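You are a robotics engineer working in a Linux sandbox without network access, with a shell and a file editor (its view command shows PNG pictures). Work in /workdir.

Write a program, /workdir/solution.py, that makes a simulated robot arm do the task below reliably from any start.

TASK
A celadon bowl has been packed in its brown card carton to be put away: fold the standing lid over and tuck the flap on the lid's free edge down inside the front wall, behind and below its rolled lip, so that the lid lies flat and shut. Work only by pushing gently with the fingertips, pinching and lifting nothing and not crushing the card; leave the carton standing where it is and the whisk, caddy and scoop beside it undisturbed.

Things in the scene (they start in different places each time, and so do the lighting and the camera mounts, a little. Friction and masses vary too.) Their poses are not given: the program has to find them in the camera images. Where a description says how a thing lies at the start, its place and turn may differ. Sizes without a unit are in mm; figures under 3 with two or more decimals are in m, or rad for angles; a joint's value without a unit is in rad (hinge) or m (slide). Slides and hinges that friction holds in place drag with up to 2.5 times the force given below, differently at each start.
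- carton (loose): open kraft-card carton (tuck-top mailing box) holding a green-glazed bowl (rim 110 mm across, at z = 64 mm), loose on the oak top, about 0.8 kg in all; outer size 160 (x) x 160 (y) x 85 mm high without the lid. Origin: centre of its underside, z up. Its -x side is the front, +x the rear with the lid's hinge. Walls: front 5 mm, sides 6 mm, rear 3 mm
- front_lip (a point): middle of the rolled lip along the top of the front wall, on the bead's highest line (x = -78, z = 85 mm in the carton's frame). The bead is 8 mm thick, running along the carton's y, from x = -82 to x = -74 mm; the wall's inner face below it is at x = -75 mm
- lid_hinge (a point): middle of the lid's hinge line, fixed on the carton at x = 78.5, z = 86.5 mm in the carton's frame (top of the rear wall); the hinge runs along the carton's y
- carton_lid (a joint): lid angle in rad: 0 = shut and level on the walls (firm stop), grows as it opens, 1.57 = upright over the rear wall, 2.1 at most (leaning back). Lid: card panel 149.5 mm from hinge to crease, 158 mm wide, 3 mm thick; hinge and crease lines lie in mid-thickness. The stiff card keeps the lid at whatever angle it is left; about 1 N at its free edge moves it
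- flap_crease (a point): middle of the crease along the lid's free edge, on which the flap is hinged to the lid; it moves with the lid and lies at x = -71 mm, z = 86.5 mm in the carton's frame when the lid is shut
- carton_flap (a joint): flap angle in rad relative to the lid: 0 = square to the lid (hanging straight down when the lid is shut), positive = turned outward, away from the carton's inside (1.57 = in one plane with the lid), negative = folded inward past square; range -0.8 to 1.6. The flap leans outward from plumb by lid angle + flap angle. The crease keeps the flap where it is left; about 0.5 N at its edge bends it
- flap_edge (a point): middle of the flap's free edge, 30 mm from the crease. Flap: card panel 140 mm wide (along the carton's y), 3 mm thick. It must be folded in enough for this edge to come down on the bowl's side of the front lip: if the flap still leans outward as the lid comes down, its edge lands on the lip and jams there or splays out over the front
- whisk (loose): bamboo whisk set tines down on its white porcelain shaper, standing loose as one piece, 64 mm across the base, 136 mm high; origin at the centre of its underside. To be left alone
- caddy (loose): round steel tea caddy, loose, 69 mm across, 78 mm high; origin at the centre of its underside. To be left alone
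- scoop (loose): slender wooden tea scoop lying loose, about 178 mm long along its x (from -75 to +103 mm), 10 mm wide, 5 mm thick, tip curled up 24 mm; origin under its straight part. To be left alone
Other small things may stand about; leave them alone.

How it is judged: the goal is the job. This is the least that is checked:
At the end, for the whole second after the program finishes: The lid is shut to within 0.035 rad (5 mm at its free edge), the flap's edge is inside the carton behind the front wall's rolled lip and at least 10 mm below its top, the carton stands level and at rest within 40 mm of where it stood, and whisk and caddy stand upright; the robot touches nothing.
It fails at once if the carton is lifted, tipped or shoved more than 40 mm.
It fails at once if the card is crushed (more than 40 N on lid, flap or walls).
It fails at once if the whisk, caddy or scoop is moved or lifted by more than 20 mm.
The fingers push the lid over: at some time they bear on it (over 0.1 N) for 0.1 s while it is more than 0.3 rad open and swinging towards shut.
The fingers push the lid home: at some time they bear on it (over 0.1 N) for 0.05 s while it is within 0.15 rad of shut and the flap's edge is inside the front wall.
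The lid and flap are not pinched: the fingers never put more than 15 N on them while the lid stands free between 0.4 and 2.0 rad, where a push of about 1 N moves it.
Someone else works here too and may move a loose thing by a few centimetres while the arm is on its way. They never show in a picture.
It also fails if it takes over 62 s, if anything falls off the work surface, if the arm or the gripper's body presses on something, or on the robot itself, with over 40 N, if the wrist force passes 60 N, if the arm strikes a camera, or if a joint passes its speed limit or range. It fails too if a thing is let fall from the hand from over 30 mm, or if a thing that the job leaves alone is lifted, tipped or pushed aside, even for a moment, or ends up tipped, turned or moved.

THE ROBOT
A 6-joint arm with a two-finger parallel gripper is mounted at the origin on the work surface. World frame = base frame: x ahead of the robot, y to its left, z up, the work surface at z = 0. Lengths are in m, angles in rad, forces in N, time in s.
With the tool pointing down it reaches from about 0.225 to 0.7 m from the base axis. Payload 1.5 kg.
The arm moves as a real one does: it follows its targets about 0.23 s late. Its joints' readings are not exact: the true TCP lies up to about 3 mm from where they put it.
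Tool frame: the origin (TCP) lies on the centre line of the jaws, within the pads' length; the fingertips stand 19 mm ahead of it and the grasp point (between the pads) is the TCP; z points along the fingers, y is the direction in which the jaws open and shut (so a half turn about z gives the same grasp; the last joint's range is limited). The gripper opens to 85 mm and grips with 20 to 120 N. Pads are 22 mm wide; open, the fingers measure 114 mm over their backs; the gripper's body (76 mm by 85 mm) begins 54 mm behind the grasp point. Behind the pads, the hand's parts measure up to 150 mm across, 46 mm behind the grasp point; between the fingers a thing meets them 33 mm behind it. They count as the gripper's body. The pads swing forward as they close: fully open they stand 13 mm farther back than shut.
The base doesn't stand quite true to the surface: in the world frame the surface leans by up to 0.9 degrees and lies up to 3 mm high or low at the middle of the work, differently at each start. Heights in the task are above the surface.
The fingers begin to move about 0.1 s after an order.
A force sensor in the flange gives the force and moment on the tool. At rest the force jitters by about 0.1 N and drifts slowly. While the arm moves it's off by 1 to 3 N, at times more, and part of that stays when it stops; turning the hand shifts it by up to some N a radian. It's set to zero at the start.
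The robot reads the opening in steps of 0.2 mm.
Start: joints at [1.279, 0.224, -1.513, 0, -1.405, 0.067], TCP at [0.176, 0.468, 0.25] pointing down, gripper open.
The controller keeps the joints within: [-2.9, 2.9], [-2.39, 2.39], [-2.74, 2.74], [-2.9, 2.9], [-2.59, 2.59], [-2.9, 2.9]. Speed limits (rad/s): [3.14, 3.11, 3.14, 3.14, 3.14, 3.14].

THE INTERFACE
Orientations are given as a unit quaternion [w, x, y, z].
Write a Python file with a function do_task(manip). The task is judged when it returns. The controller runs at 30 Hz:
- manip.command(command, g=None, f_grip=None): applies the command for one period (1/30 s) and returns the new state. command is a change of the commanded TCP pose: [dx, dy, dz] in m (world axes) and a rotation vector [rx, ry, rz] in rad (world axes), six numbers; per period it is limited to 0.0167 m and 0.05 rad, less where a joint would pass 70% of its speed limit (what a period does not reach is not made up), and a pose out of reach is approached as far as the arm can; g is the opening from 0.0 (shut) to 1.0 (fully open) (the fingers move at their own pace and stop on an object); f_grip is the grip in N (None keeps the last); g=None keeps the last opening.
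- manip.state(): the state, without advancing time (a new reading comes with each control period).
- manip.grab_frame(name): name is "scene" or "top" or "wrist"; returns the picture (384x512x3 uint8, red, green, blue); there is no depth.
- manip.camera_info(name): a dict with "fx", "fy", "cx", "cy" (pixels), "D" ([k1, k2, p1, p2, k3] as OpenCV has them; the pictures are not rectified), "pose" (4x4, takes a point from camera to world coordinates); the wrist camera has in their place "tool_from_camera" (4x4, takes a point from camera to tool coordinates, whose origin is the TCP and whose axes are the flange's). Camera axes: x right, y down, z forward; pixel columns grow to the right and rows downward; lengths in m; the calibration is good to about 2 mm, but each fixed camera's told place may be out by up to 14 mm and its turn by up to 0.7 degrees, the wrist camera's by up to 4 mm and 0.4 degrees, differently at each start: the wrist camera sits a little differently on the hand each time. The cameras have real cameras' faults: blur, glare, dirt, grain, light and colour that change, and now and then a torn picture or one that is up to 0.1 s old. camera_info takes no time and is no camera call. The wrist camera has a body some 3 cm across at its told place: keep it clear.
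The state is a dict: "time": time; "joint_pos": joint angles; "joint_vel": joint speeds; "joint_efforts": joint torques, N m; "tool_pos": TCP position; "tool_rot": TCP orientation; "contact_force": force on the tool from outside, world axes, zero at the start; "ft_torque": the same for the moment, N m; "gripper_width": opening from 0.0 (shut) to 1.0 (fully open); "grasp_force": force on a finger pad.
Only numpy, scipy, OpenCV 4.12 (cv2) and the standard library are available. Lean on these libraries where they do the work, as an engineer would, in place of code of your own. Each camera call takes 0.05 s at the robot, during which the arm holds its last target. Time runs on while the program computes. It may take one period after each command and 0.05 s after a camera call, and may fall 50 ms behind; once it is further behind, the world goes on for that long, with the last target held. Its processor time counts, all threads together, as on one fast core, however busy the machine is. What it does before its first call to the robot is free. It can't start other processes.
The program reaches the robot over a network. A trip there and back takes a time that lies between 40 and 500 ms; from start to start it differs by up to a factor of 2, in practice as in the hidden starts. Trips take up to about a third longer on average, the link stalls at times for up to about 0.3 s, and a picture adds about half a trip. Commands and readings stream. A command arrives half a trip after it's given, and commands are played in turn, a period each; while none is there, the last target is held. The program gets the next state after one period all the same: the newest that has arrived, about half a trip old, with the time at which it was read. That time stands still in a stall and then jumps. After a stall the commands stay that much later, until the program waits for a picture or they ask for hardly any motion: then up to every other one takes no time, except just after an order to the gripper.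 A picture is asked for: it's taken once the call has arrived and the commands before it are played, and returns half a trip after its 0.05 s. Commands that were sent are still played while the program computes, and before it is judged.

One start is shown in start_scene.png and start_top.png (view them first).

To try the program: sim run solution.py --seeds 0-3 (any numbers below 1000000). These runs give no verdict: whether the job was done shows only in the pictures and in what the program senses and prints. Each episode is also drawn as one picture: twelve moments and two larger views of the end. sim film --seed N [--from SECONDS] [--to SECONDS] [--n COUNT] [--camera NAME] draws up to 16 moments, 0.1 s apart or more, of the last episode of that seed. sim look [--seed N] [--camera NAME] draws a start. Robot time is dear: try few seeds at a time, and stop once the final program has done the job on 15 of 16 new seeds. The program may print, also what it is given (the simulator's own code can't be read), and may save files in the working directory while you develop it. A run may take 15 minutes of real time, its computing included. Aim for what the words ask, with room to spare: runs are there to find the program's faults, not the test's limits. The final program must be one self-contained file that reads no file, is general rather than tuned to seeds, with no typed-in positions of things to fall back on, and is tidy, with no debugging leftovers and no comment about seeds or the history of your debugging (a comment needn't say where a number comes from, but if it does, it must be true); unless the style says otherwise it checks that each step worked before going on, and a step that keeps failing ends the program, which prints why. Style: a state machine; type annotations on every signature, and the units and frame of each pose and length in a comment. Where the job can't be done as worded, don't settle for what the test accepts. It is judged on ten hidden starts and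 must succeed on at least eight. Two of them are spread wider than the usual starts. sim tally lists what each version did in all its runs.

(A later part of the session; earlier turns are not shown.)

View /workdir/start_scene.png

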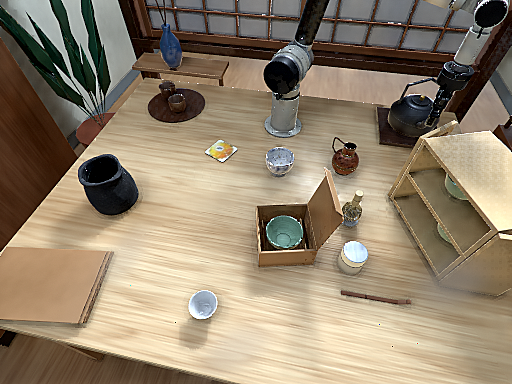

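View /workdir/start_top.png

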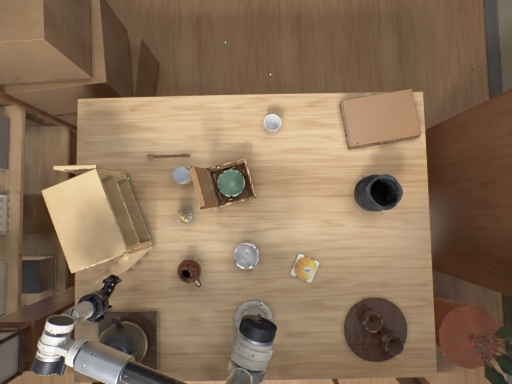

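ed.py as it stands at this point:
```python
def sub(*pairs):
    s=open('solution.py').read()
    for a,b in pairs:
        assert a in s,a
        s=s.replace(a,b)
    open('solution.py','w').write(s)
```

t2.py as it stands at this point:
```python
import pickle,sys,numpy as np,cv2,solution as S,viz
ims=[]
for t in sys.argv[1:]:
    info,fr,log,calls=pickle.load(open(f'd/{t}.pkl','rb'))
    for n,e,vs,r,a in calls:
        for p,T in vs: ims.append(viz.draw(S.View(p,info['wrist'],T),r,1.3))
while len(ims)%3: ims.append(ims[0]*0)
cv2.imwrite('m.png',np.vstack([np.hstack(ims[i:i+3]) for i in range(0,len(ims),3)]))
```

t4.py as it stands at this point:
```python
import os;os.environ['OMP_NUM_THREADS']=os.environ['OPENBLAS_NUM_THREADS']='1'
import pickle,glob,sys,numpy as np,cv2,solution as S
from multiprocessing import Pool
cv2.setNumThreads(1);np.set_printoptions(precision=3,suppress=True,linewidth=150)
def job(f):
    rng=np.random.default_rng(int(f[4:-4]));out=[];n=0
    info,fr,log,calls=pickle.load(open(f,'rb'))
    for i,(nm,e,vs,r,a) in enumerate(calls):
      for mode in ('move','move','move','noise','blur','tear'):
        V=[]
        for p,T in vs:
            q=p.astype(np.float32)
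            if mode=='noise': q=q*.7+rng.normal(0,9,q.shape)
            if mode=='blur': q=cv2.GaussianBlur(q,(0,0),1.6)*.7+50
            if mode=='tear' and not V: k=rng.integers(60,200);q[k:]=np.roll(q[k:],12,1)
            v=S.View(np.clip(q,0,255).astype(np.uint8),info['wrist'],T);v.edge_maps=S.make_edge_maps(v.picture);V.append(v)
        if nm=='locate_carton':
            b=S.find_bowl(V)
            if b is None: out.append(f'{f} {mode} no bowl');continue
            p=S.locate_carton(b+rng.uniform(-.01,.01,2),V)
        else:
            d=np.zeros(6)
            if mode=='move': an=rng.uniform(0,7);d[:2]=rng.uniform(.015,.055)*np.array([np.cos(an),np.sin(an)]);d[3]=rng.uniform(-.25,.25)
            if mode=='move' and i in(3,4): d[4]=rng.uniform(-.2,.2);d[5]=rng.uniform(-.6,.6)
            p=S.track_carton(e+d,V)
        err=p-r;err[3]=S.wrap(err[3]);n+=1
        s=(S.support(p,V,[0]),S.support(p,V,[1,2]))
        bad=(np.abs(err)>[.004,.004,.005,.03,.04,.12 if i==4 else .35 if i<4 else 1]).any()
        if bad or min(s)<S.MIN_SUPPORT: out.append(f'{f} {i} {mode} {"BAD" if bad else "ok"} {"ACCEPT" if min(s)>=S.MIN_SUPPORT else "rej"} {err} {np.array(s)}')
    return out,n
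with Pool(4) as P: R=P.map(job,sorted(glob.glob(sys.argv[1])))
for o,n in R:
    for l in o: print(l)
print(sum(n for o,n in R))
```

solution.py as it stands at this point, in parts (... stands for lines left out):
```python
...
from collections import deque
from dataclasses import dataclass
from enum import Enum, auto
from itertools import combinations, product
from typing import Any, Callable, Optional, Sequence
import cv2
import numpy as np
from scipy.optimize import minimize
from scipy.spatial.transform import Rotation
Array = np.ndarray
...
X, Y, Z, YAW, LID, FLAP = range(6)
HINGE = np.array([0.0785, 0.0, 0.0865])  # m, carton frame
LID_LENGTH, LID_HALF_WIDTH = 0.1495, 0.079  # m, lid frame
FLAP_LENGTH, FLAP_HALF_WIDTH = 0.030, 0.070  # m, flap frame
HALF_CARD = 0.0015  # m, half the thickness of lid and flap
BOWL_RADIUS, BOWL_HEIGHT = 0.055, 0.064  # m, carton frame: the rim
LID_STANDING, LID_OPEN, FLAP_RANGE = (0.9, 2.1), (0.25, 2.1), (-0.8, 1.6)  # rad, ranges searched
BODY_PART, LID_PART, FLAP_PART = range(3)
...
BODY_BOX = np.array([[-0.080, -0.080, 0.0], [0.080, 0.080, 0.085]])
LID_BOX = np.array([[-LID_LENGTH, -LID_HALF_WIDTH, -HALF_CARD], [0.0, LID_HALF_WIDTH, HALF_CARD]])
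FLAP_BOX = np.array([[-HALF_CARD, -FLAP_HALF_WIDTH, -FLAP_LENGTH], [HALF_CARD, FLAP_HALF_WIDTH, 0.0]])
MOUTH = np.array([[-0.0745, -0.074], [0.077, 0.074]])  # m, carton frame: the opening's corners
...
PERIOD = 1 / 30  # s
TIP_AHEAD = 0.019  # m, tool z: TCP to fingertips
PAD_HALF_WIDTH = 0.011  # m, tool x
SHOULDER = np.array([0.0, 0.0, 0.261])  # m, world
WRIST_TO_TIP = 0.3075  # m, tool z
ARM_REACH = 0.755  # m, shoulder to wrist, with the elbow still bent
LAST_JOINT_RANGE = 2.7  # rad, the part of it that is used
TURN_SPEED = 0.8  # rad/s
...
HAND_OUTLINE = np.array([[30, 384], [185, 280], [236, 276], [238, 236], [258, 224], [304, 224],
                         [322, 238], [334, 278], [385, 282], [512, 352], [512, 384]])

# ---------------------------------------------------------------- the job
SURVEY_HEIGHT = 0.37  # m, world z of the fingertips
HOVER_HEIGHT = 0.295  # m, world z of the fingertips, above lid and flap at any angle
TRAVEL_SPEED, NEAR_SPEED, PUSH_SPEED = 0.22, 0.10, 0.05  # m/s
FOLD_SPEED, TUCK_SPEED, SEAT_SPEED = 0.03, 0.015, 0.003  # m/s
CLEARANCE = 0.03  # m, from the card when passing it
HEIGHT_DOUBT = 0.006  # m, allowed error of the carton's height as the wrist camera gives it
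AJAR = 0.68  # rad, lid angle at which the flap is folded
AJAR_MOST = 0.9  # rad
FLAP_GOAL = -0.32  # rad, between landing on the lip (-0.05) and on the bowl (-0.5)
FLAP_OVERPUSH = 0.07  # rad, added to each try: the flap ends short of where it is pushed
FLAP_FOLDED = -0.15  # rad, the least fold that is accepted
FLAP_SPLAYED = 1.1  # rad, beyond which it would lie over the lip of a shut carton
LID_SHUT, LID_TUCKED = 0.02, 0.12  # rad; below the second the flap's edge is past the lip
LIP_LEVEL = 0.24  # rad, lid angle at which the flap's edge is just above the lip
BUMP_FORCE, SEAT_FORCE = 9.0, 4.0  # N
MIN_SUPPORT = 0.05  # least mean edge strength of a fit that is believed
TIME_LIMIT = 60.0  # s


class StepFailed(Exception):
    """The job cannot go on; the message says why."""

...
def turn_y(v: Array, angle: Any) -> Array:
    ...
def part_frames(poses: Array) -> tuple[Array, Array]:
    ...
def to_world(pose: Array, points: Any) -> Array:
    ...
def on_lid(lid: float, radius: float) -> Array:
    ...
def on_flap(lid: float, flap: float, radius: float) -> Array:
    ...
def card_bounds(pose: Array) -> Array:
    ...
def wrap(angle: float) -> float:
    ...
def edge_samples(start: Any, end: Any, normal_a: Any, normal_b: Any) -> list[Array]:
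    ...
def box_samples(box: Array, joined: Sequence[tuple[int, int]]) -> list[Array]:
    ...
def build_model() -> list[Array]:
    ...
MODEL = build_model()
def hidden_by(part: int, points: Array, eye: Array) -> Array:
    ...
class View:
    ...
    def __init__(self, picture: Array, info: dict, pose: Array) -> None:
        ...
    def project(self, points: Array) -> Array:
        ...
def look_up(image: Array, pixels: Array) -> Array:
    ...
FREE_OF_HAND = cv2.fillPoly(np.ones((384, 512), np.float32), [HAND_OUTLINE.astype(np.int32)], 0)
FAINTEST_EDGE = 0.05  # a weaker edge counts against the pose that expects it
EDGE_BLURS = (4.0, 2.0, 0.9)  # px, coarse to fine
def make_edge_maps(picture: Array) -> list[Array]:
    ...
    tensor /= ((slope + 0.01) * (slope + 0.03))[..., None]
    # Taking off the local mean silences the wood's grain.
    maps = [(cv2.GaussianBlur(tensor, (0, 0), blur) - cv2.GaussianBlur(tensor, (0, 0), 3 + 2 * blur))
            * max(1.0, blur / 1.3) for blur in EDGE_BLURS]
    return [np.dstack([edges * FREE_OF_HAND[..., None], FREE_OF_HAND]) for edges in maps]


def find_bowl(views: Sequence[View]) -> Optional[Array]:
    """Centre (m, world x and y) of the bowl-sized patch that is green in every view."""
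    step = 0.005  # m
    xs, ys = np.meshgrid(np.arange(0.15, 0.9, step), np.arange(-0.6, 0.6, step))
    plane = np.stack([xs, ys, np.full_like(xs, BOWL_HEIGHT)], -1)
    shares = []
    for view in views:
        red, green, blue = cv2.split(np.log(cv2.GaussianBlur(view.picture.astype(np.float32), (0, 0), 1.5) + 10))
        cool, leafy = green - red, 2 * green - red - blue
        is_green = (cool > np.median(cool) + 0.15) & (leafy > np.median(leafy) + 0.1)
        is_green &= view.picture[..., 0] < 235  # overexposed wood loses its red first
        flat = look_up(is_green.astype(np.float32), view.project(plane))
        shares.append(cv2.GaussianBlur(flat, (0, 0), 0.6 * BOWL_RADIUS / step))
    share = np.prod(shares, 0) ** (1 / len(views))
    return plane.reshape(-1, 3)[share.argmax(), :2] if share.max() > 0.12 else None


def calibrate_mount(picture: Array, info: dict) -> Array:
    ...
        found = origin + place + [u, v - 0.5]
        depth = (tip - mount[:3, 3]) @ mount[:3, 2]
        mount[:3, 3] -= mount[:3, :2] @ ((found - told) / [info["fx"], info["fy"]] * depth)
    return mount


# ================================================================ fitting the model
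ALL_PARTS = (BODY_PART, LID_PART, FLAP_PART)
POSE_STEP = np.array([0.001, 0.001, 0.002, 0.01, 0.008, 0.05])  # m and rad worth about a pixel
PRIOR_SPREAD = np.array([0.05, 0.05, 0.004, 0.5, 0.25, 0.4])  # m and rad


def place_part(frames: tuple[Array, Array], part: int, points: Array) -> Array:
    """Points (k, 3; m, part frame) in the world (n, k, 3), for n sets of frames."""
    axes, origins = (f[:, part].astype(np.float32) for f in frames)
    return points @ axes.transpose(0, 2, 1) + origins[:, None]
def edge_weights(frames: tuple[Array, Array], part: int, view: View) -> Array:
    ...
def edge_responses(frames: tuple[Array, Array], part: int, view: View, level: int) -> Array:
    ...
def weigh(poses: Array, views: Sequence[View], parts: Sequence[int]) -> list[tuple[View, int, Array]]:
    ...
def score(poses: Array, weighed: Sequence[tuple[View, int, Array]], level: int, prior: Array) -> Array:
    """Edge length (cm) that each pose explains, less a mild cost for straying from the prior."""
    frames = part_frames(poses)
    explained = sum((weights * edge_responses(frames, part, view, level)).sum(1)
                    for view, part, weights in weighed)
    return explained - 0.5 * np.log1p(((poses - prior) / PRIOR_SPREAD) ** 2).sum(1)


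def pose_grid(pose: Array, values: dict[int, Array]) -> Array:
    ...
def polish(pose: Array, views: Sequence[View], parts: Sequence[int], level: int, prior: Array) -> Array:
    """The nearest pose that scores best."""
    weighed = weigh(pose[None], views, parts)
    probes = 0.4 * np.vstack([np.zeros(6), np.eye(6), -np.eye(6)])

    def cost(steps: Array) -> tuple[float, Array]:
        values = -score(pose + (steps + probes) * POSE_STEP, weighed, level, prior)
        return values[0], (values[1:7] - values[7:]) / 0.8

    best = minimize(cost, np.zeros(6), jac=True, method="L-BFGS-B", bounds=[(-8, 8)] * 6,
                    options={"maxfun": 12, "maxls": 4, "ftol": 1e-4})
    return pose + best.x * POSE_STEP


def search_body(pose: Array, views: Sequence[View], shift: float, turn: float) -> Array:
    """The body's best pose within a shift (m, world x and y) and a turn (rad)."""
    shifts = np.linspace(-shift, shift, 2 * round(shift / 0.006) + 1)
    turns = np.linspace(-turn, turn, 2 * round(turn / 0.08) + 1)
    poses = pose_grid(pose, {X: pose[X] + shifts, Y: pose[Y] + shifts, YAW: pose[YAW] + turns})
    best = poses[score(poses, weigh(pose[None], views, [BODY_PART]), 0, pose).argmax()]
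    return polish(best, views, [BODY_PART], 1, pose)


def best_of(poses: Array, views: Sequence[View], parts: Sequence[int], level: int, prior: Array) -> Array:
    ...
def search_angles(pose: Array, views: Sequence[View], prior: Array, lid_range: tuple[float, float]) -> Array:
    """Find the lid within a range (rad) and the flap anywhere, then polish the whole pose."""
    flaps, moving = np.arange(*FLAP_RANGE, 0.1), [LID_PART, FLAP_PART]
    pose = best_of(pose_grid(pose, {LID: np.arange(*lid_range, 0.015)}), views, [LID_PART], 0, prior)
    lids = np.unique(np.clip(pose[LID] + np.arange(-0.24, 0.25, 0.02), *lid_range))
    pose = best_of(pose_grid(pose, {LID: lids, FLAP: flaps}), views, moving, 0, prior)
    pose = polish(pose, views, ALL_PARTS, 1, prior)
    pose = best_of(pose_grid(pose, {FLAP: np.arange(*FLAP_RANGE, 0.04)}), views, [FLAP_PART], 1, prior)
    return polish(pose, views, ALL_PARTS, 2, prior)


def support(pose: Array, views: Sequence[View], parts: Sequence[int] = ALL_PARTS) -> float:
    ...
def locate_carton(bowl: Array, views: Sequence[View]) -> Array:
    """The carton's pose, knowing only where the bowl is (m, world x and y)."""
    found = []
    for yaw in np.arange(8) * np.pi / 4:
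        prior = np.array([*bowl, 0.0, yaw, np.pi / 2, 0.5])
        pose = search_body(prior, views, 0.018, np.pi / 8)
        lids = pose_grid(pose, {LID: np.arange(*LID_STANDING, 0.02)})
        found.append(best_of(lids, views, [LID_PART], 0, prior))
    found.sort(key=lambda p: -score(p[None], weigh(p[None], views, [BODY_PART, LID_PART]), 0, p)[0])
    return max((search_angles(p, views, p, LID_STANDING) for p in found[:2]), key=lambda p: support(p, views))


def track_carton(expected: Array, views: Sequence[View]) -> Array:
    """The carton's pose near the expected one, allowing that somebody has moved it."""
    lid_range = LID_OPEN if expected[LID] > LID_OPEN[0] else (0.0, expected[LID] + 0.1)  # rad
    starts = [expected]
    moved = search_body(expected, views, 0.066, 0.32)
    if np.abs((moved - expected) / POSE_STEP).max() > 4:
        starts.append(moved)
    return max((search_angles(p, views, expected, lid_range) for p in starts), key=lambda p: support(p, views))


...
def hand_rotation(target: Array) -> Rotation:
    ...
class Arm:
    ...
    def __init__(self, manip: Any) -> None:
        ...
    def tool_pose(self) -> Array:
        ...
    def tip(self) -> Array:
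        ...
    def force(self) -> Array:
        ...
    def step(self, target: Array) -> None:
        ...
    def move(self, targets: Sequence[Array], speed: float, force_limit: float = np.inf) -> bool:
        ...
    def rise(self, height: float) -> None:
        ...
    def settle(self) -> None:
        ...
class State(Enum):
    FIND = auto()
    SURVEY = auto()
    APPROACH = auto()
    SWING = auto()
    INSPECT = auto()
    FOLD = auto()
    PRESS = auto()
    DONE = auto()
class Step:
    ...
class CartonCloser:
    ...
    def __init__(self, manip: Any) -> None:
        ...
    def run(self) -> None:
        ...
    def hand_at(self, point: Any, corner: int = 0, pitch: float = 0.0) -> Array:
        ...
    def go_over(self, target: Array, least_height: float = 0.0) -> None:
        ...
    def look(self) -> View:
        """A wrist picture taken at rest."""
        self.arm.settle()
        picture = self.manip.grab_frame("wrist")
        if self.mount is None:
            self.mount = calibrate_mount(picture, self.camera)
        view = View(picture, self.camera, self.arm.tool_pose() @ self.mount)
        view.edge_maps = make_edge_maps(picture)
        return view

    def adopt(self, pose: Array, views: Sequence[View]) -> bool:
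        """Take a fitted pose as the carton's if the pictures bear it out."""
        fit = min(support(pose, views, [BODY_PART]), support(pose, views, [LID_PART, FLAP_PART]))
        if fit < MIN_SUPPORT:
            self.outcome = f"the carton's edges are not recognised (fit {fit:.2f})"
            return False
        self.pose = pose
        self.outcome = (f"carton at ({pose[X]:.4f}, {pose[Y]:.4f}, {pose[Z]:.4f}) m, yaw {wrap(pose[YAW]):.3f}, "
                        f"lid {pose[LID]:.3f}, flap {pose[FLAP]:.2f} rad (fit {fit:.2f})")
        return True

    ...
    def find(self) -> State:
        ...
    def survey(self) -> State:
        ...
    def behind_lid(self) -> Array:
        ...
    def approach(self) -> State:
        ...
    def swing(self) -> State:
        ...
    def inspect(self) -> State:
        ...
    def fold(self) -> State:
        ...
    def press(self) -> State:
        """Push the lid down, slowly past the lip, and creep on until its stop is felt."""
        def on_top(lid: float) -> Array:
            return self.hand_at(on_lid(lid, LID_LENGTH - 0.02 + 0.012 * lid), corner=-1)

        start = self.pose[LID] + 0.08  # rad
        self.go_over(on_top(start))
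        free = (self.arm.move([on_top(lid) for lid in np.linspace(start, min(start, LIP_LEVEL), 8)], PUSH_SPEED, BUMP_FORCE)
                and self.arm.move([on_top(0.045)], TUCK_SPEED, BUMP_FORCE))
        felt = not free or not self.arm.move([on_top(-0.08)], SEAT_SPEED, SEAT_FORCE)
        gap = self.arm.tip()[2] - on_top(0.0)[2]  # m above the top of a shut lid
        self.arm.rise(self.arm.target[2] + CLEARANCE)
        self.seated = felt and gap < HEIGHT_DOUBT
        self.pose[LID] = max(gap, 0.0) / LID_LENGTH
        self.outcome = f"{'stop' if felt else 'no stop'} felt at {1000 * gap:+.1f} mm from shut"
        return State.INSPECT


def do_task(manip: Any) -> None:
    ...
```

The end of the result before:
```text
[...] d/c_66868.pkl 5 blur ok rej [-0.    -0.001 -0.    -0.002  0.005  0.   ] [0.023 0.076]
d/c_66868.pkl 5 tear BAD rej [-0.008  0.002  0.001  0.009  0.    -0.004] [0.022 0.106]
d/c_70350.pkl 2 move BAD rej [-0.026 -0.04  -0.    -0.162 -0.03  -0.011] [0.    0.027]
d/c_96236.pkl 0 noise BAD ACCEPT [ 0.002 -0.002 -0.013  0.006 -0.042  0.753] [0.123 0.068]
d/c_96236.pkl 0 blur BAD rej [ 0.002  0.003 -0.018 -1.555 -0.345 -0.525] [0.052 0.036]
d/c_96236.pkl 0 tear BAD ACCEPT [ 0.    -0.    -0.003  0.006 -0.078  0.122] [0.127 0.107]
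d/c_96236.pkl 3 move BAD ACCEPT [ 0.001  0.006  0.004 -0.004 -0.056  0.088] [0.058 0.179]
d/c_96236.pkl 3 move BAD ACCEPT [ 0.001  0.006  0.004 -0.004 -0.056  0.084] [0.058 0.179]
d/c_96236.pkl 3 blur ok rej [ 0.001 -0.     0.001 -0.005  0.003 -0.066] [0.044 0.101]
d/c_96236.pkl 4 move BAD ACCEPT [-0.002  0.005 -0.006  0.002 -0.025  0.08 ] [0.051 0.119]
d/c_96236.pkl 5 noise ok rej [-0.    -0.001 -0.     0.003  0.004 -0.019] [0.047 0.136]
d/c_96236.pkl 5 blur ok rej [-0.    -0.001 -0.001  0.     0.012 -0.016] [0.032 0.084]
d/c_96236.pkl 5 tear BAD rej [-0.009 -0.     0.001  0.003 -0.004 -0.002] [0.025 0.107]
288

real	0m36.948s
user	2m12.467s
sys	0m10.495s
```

```bash
cd /workdir; python3 - <<'E'
from ed import sub
sub(('''def search_body(pose: Array, views: Sequence[View], shift: float, turn: float) -> Array:
    """The body's best pose within a shift (m, world x and y) and a turn (rad)."""''',
'''def search_place(pose: Array, views: Sequence[View], parts: Sequence[int], shift: float, turn: float) -> Array:
    """The pose that suits some parts best, within a shift (m, world x and y) and a turn (rad)."""'''),
('''weigh(pose[None], views, [BODY_PART]), 0, pose).argmax()]
    return polish(best, views, [BODY_PART], 1, pose)''','''weigh(pose[None], views, parts), 0, pose).argmax()]
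    return polish(best, views, parts, 0, pose)'''),
("search_body(prior, views, 0.018","search_place(prior, views, [BODY_PART], 0.018"),
('''    moved = search_body(expected, views, 0.066, 0.32)
    if np.abs((moved - expected) / POSE_STEP).max() > 4:
        starts.append(moved)
''','''    for parts in ([BODY_PART], PANELS):
        moved = search_place(expected, views, parts, 0.066, 0.32)
        if all(np.abs((moved - start) / POSE_STEP)[:LID].max() > 3 for start in starts):
            starts.append(moved)
'''),
("ALL_PARTS = (BODY_PART, LID_PART, FLAP_PART)","ALL_PARTS, PANELS = (BODY_PART, LID_PART, FLAP_PART), (LID_PART, FLAP_PART)"),
("    flaps, moving = np.arange(*FLAP_RANGE, 0.1), [LID_PART, FLAP_PART]\n",""),
("FLAP: flaps}), views, moving, 0, prior)\n","FLAP: np.arange(*FLAP_RANGE, 0.1)}), views, PANELS, 0, prior)\n    pose = polish(pose, views, ALL_PARTS, 0, prior)\n"),
('''    return explained - 0.5 * np.log1p(((poses - prior) / PRIOR_SPREAD) ** 2).sum(1)''',
'''    strayed = np.log1p(((poses - prior) / PRIOR_SPREAD) ** 2).sum(1) + (poses[:, Z] / SURFACE_SPREAD) ** 4
    return explained - 0.5 * strayed'''),
("PRIOR_SPREAD = ","SURFACE_SPREAD = 0.007  # m, world z: how far from zero the work surface may seem to lie\nPRIOR_SPREAD = "),
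("MIN_SUPPORT = 0.05  # least mean edge strength of a fit that is believed","BODY_SUPPORT, PANEL_SUPPORT = 0.02, 0.045  # least mean edge strengths of a fit that is believed"),
('''        fit = min(support(pose, views, [BODY_PART]), support(pose, views, [LID_PART, FLAP_PART]))
        if fit < MIN_SUPPORT:
            self.outcome = f"the carton's edges are not recognised (fit {fit:.2f})"''',
'''        if support(pose, views, [BODY_PART]) < BODY_SUPPORT or support(pose, views, PANELS) < PANEL_SUPPORT:
            self.outcome = "the carton's edges are not recognised"'''),
(" rad (fit {fit:.2f})"," rad"),
('''        """A wrist picture taken at rest."""
        self.arm.settle()
        picture = self.manip.grab_frame("wrist")
''','''        """A wrist view at rest, from two pictures; a third outvotes one that is torn."""
        self.arm.settle()
        pictures = [self.manip.grab_frame("wrist") for _ in range(2)]
        if pictures_differ(*pictures):
            pictures.append(self.manip.grab_frame("wrist"))
        picture = np.median(pictures, 0).astype(np.uint8)
'''),
('''def find_bowl(''','''def pictures_differ(first: Array, second: Array) -> bool:
    """Whether two pictures differ by more than grain and a change of light."""
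    change = first.mean(2, dtype=np.float32) - second.mean(2, dtype=np.float32)
    detail = cv2.blur(change, (3, 3)) - cv2.blur(change, (31, 3))
    return bool((np.abs(detail) > 12).mean() > 0.002)


def find_bowl('''),
)
s=open('t4.py').read().replace("min(s)<S.MIN_SUPPORT","not acc").replace("min(s)>=S.MIN_SUPPORT","acc").replace("        bad=","        acc=s[0]>S.BODY_SUPPORT and s[1]>S.PANEL_SUPPORT\n        bad=").replace("'blur','tear')","'blur','same')")
open('t4.py','w').write(s)
E
time python3 t4.py 'd/[bc]_*.pkl'; python3 t2.py c_96236
```

View /workdir/m.png

```text
d/b_52071.pkl 5 noise BAD ACCEPT [-0.001  0.002  0.001 -0.007 -0.065 -0.088] [0.04  0.108]
d/b_87337.pkl 0 blur BAD rej [ 0.002  0.004 -0.004  0.011 -0.02  -0.001] [0.016 0.092]
d/c_41506.pkl 2 move BAD ACCEPT [ 0.002  0.016 -0.001  0.001 -0.112  0.159] [0.128 0.231]
d/c_54712.pkl 2 blur ok rej [ 0.     0.     0.002  0.001 -0.002  0.014] [0.101 0.043]
d/c_58677.pkl 2 blur ok rej [ 0.    -0.     0.001  0.     0.003 -0.028] [0.082 0.045]
d/c_58677.pkl 5 noise BAD ACCEPT [-0.001  0.002  0.001  0.    -0.071  0.1  ] [0.047 0.08 ]
d/c_96236.pkl 0 blur BAD ACCEPT [ 0.001  0.005 -0.005  0.008 -0.026  0.018] [0.04 0.05]
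d/c_96236.pkl 1 noise BAD ACCEPT [ 0.019  0.005  0.003  0.006 -0.167 -0.454] [0.032 0.163]
288

real	0m49.243s
user	2m55.516s
sys	0m10.310s
```

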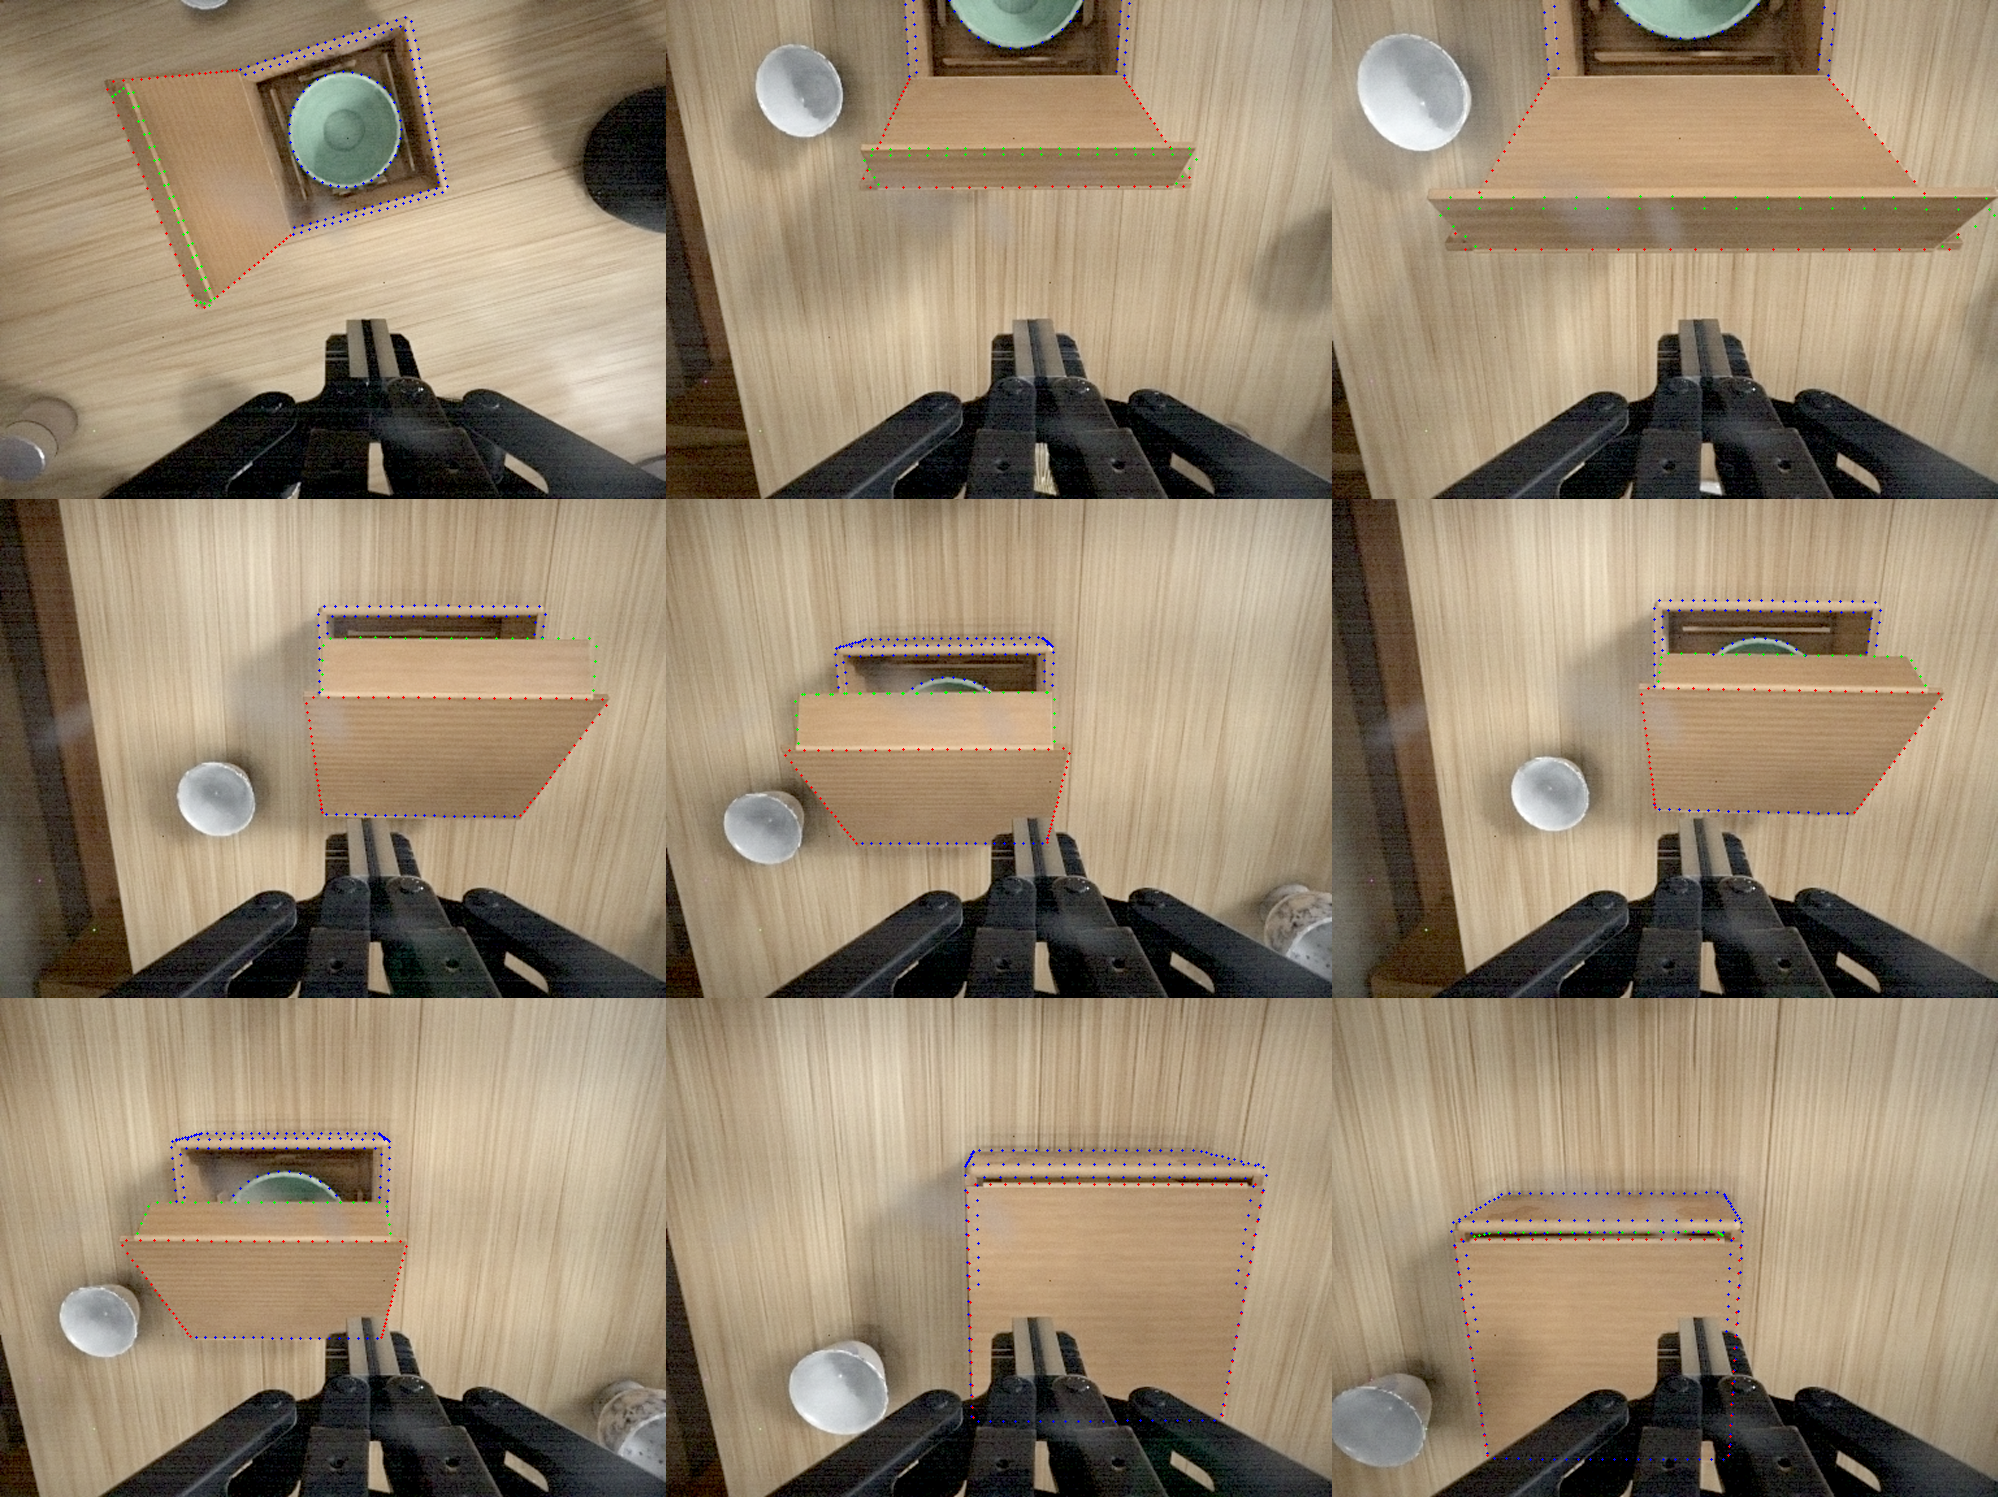

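```bash
cd /workdir; python3 - <<'E'
from ed import sub
sub(('''    best = minimize(cost, np.zeros(6), jac=True, method="L-BFGS-B", bounds=[(-8, 8)] * 6,''',
'''    bounds = np.tile([-8.0, 8.0], (6, 1))  # in units of POSE_STEP
    bounds[LID, 0] = max(-8.0, -pose[LID] / POSE_STEP[LID])  # the lid stops on the walls
    best = minimize(cost, np.zeros(6), jac=True, method="L-BFGS-B", bounds=bounds,'''),
("LID_SHUT, LID_TUCKED = 0.02,","LID_SHUT, LID_TUCKED = 0.015,"),
("LID_LENGTH - 0.02 + 0.012 * lid","PRESS_RADIUS + 0.012 * lid"),("max(gap, 0.0) / LID_LENGTH","max(gap, 0.0) / PRESS_RADIUS"),
("HEIGHT_DOUBT = ","PRESS_RADIUS = 0.13  # m, lid frame: from the hinge to where the lid is pressed home\nHEIGHT_DOUBT = "))
E
cat > inj1.py <<'E'

_s=CartonCloser.survey;_f=CartonCloser.fold;_d=CartonCloser.find;_n=[0]
def d(self):
    r=_d(self); self.bowl=self.bowl+[0.02,0.045]; return r
def s(self):
    r=_s(self); self.pose=self.pose+[0.025,0.035,0,0.15,0,0]; return r
def f(self):
    _n[0]+=1; a=self.flap_aim
    if _n[0]==1: self.flap_aim=0.05
    r=_f(self)
    if _n[0]==1: self.flap_aim=a-FLAP_OVERPUSH
    return r
CartonCloser.survey=s;CartonCloser.fold=f;CartonCloser.find=d
E
cat > inj2.py <<'E'

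_s=CartonCloser.survey;_f=CartonCloser.fold;_n=[0]
def s(self):
    r=_s(self); self.pose=self.pose+[-0.02,-0.04,0,-0.15,0,0]; return r
def f(self):
    _n[0]+=1; a=self.flap_aim
    if _n[0]==1: self.flap_aim=0.04
    r=_f(self)
    if _n[0]==1: self.flap_aim=a-FLAP_OVERPUSH; return State.PRESS
    return r
CartonCloser.fold=f;CartonCloser.survey=s
E
for k in 1 2; do cat solution.py inj$k.py > dev.py; sed "s/RUN/i/" wrap.py >> dev.py; sim run dev.py --seeds $((7+k)); done
```

```text
seed 8: ran (54.22 s, 3.12 s of it while the program computed)
  peaks (forces smoothed over 0.04 s; joint_speed as a share of its limit): {'wrist_N': 11.14, 'joint_speed': 0.32}
  printed:
    tag 65546
      0.6 s FIND: bowl at (0.515, 0.020) m
      6.3 s SURVEY: carton at (0.5045, 0.0242, -0.0016) m, yaw 2.025, lid 1.908, flap 0.35 rad
     12.6 s APPROACH: carton at (0.5021, 0.0222, -0.0007) m, yaw 2.027, lid 1.908, flap 0.32 rad
     16.7 s SWING: lid pushed over
     21.7 s INSPECT: carton at (0.5030, 0.0241, -0.0019) m, yaw 2.030, lid 0.711, flap 0.40 rad
     25.4 s FOLD: flap pushed in
     30.5 s INSPECT: carton at (0.5033, 0.0237, -0.0008) m, yaw 2.029, lid 0.695, flap 0.04 rad
     34.6 s FOLD: flap pushed in
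     39.5 s INSPECT: carton at (0.5030, 0.0241, -0.0011) m, yaw 2.026, lid 0.704, flap -0.28 rad
     47.9 s PRESS: stop felt at -0.6 mm from shut
     52.5 s INSPECT: carton at (0.5029, 0.0236, -0.0008) m, yaw 2.033, lid 0.000, flap -0.18 rad
    The carton is shut.
seed 8 drawn, picture: /workdir/pics/film_16_8.png
1 run
seed 9: ran (54.14 s, 3.03 s of it while the program computed)
  peaks (forces smoothed over 0.04 s; joint_speed as a share of its limit): {'wrist_N': 32.38, 'joint_speed': 0.31}
  printed:
    tag 63378
      0.4 s FIND: bowl at (0.580, 0.010) m
      5.6 s SURVEY: carton at (0.5777, 0.0011, -0.0023) m, yaw 2.016, lid 1.859, flap 0.56 rad
     11.7 s APPROACH: carton at (0.5751, -0.0018, -0.0016) m, yaw 2.020, lid 1.868, flap 0.54 rad
     15.7 s SWING: lid pushed over
     20.5 s INSPECT: carton at (0.5761, -0.0008, -0.0019) m, yaw 2.019, lid 0.703, flap 0.52 rad
     24.3 s FOLD: flap pushed in
     29.3 s PRESS: stop felt at +22.5 mm from shut
     33.7 s INSPECT: carton at (0.5753, -0.0007, -0.0012) m, yaw 2.022, lid 0.175, flap 0.09 rad
     38.4 s FOLD: flap pushed in
     43.0 s INSPECT: carton at (0.5754, -0.0010, -0.0012) m, yaw 2.023, lid 0.170, flap -0.04 rad
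     47.6 s FOLD: flap pushed in
     52.1 s INSPECT: carton at (0.5752, -0.0008, -0.0006) m, yaw 2.022, lid 0.168, flap -0.04 rad
    Stopped: FOLD keeps failing (carton at (0.5752, -0.0008, -0.0006) m, yaw 2.022, lid 0.168, flap -0.04 rad)
seed 9 drawn, picture: /workdir/pics/film_17_9.png
1 run
```

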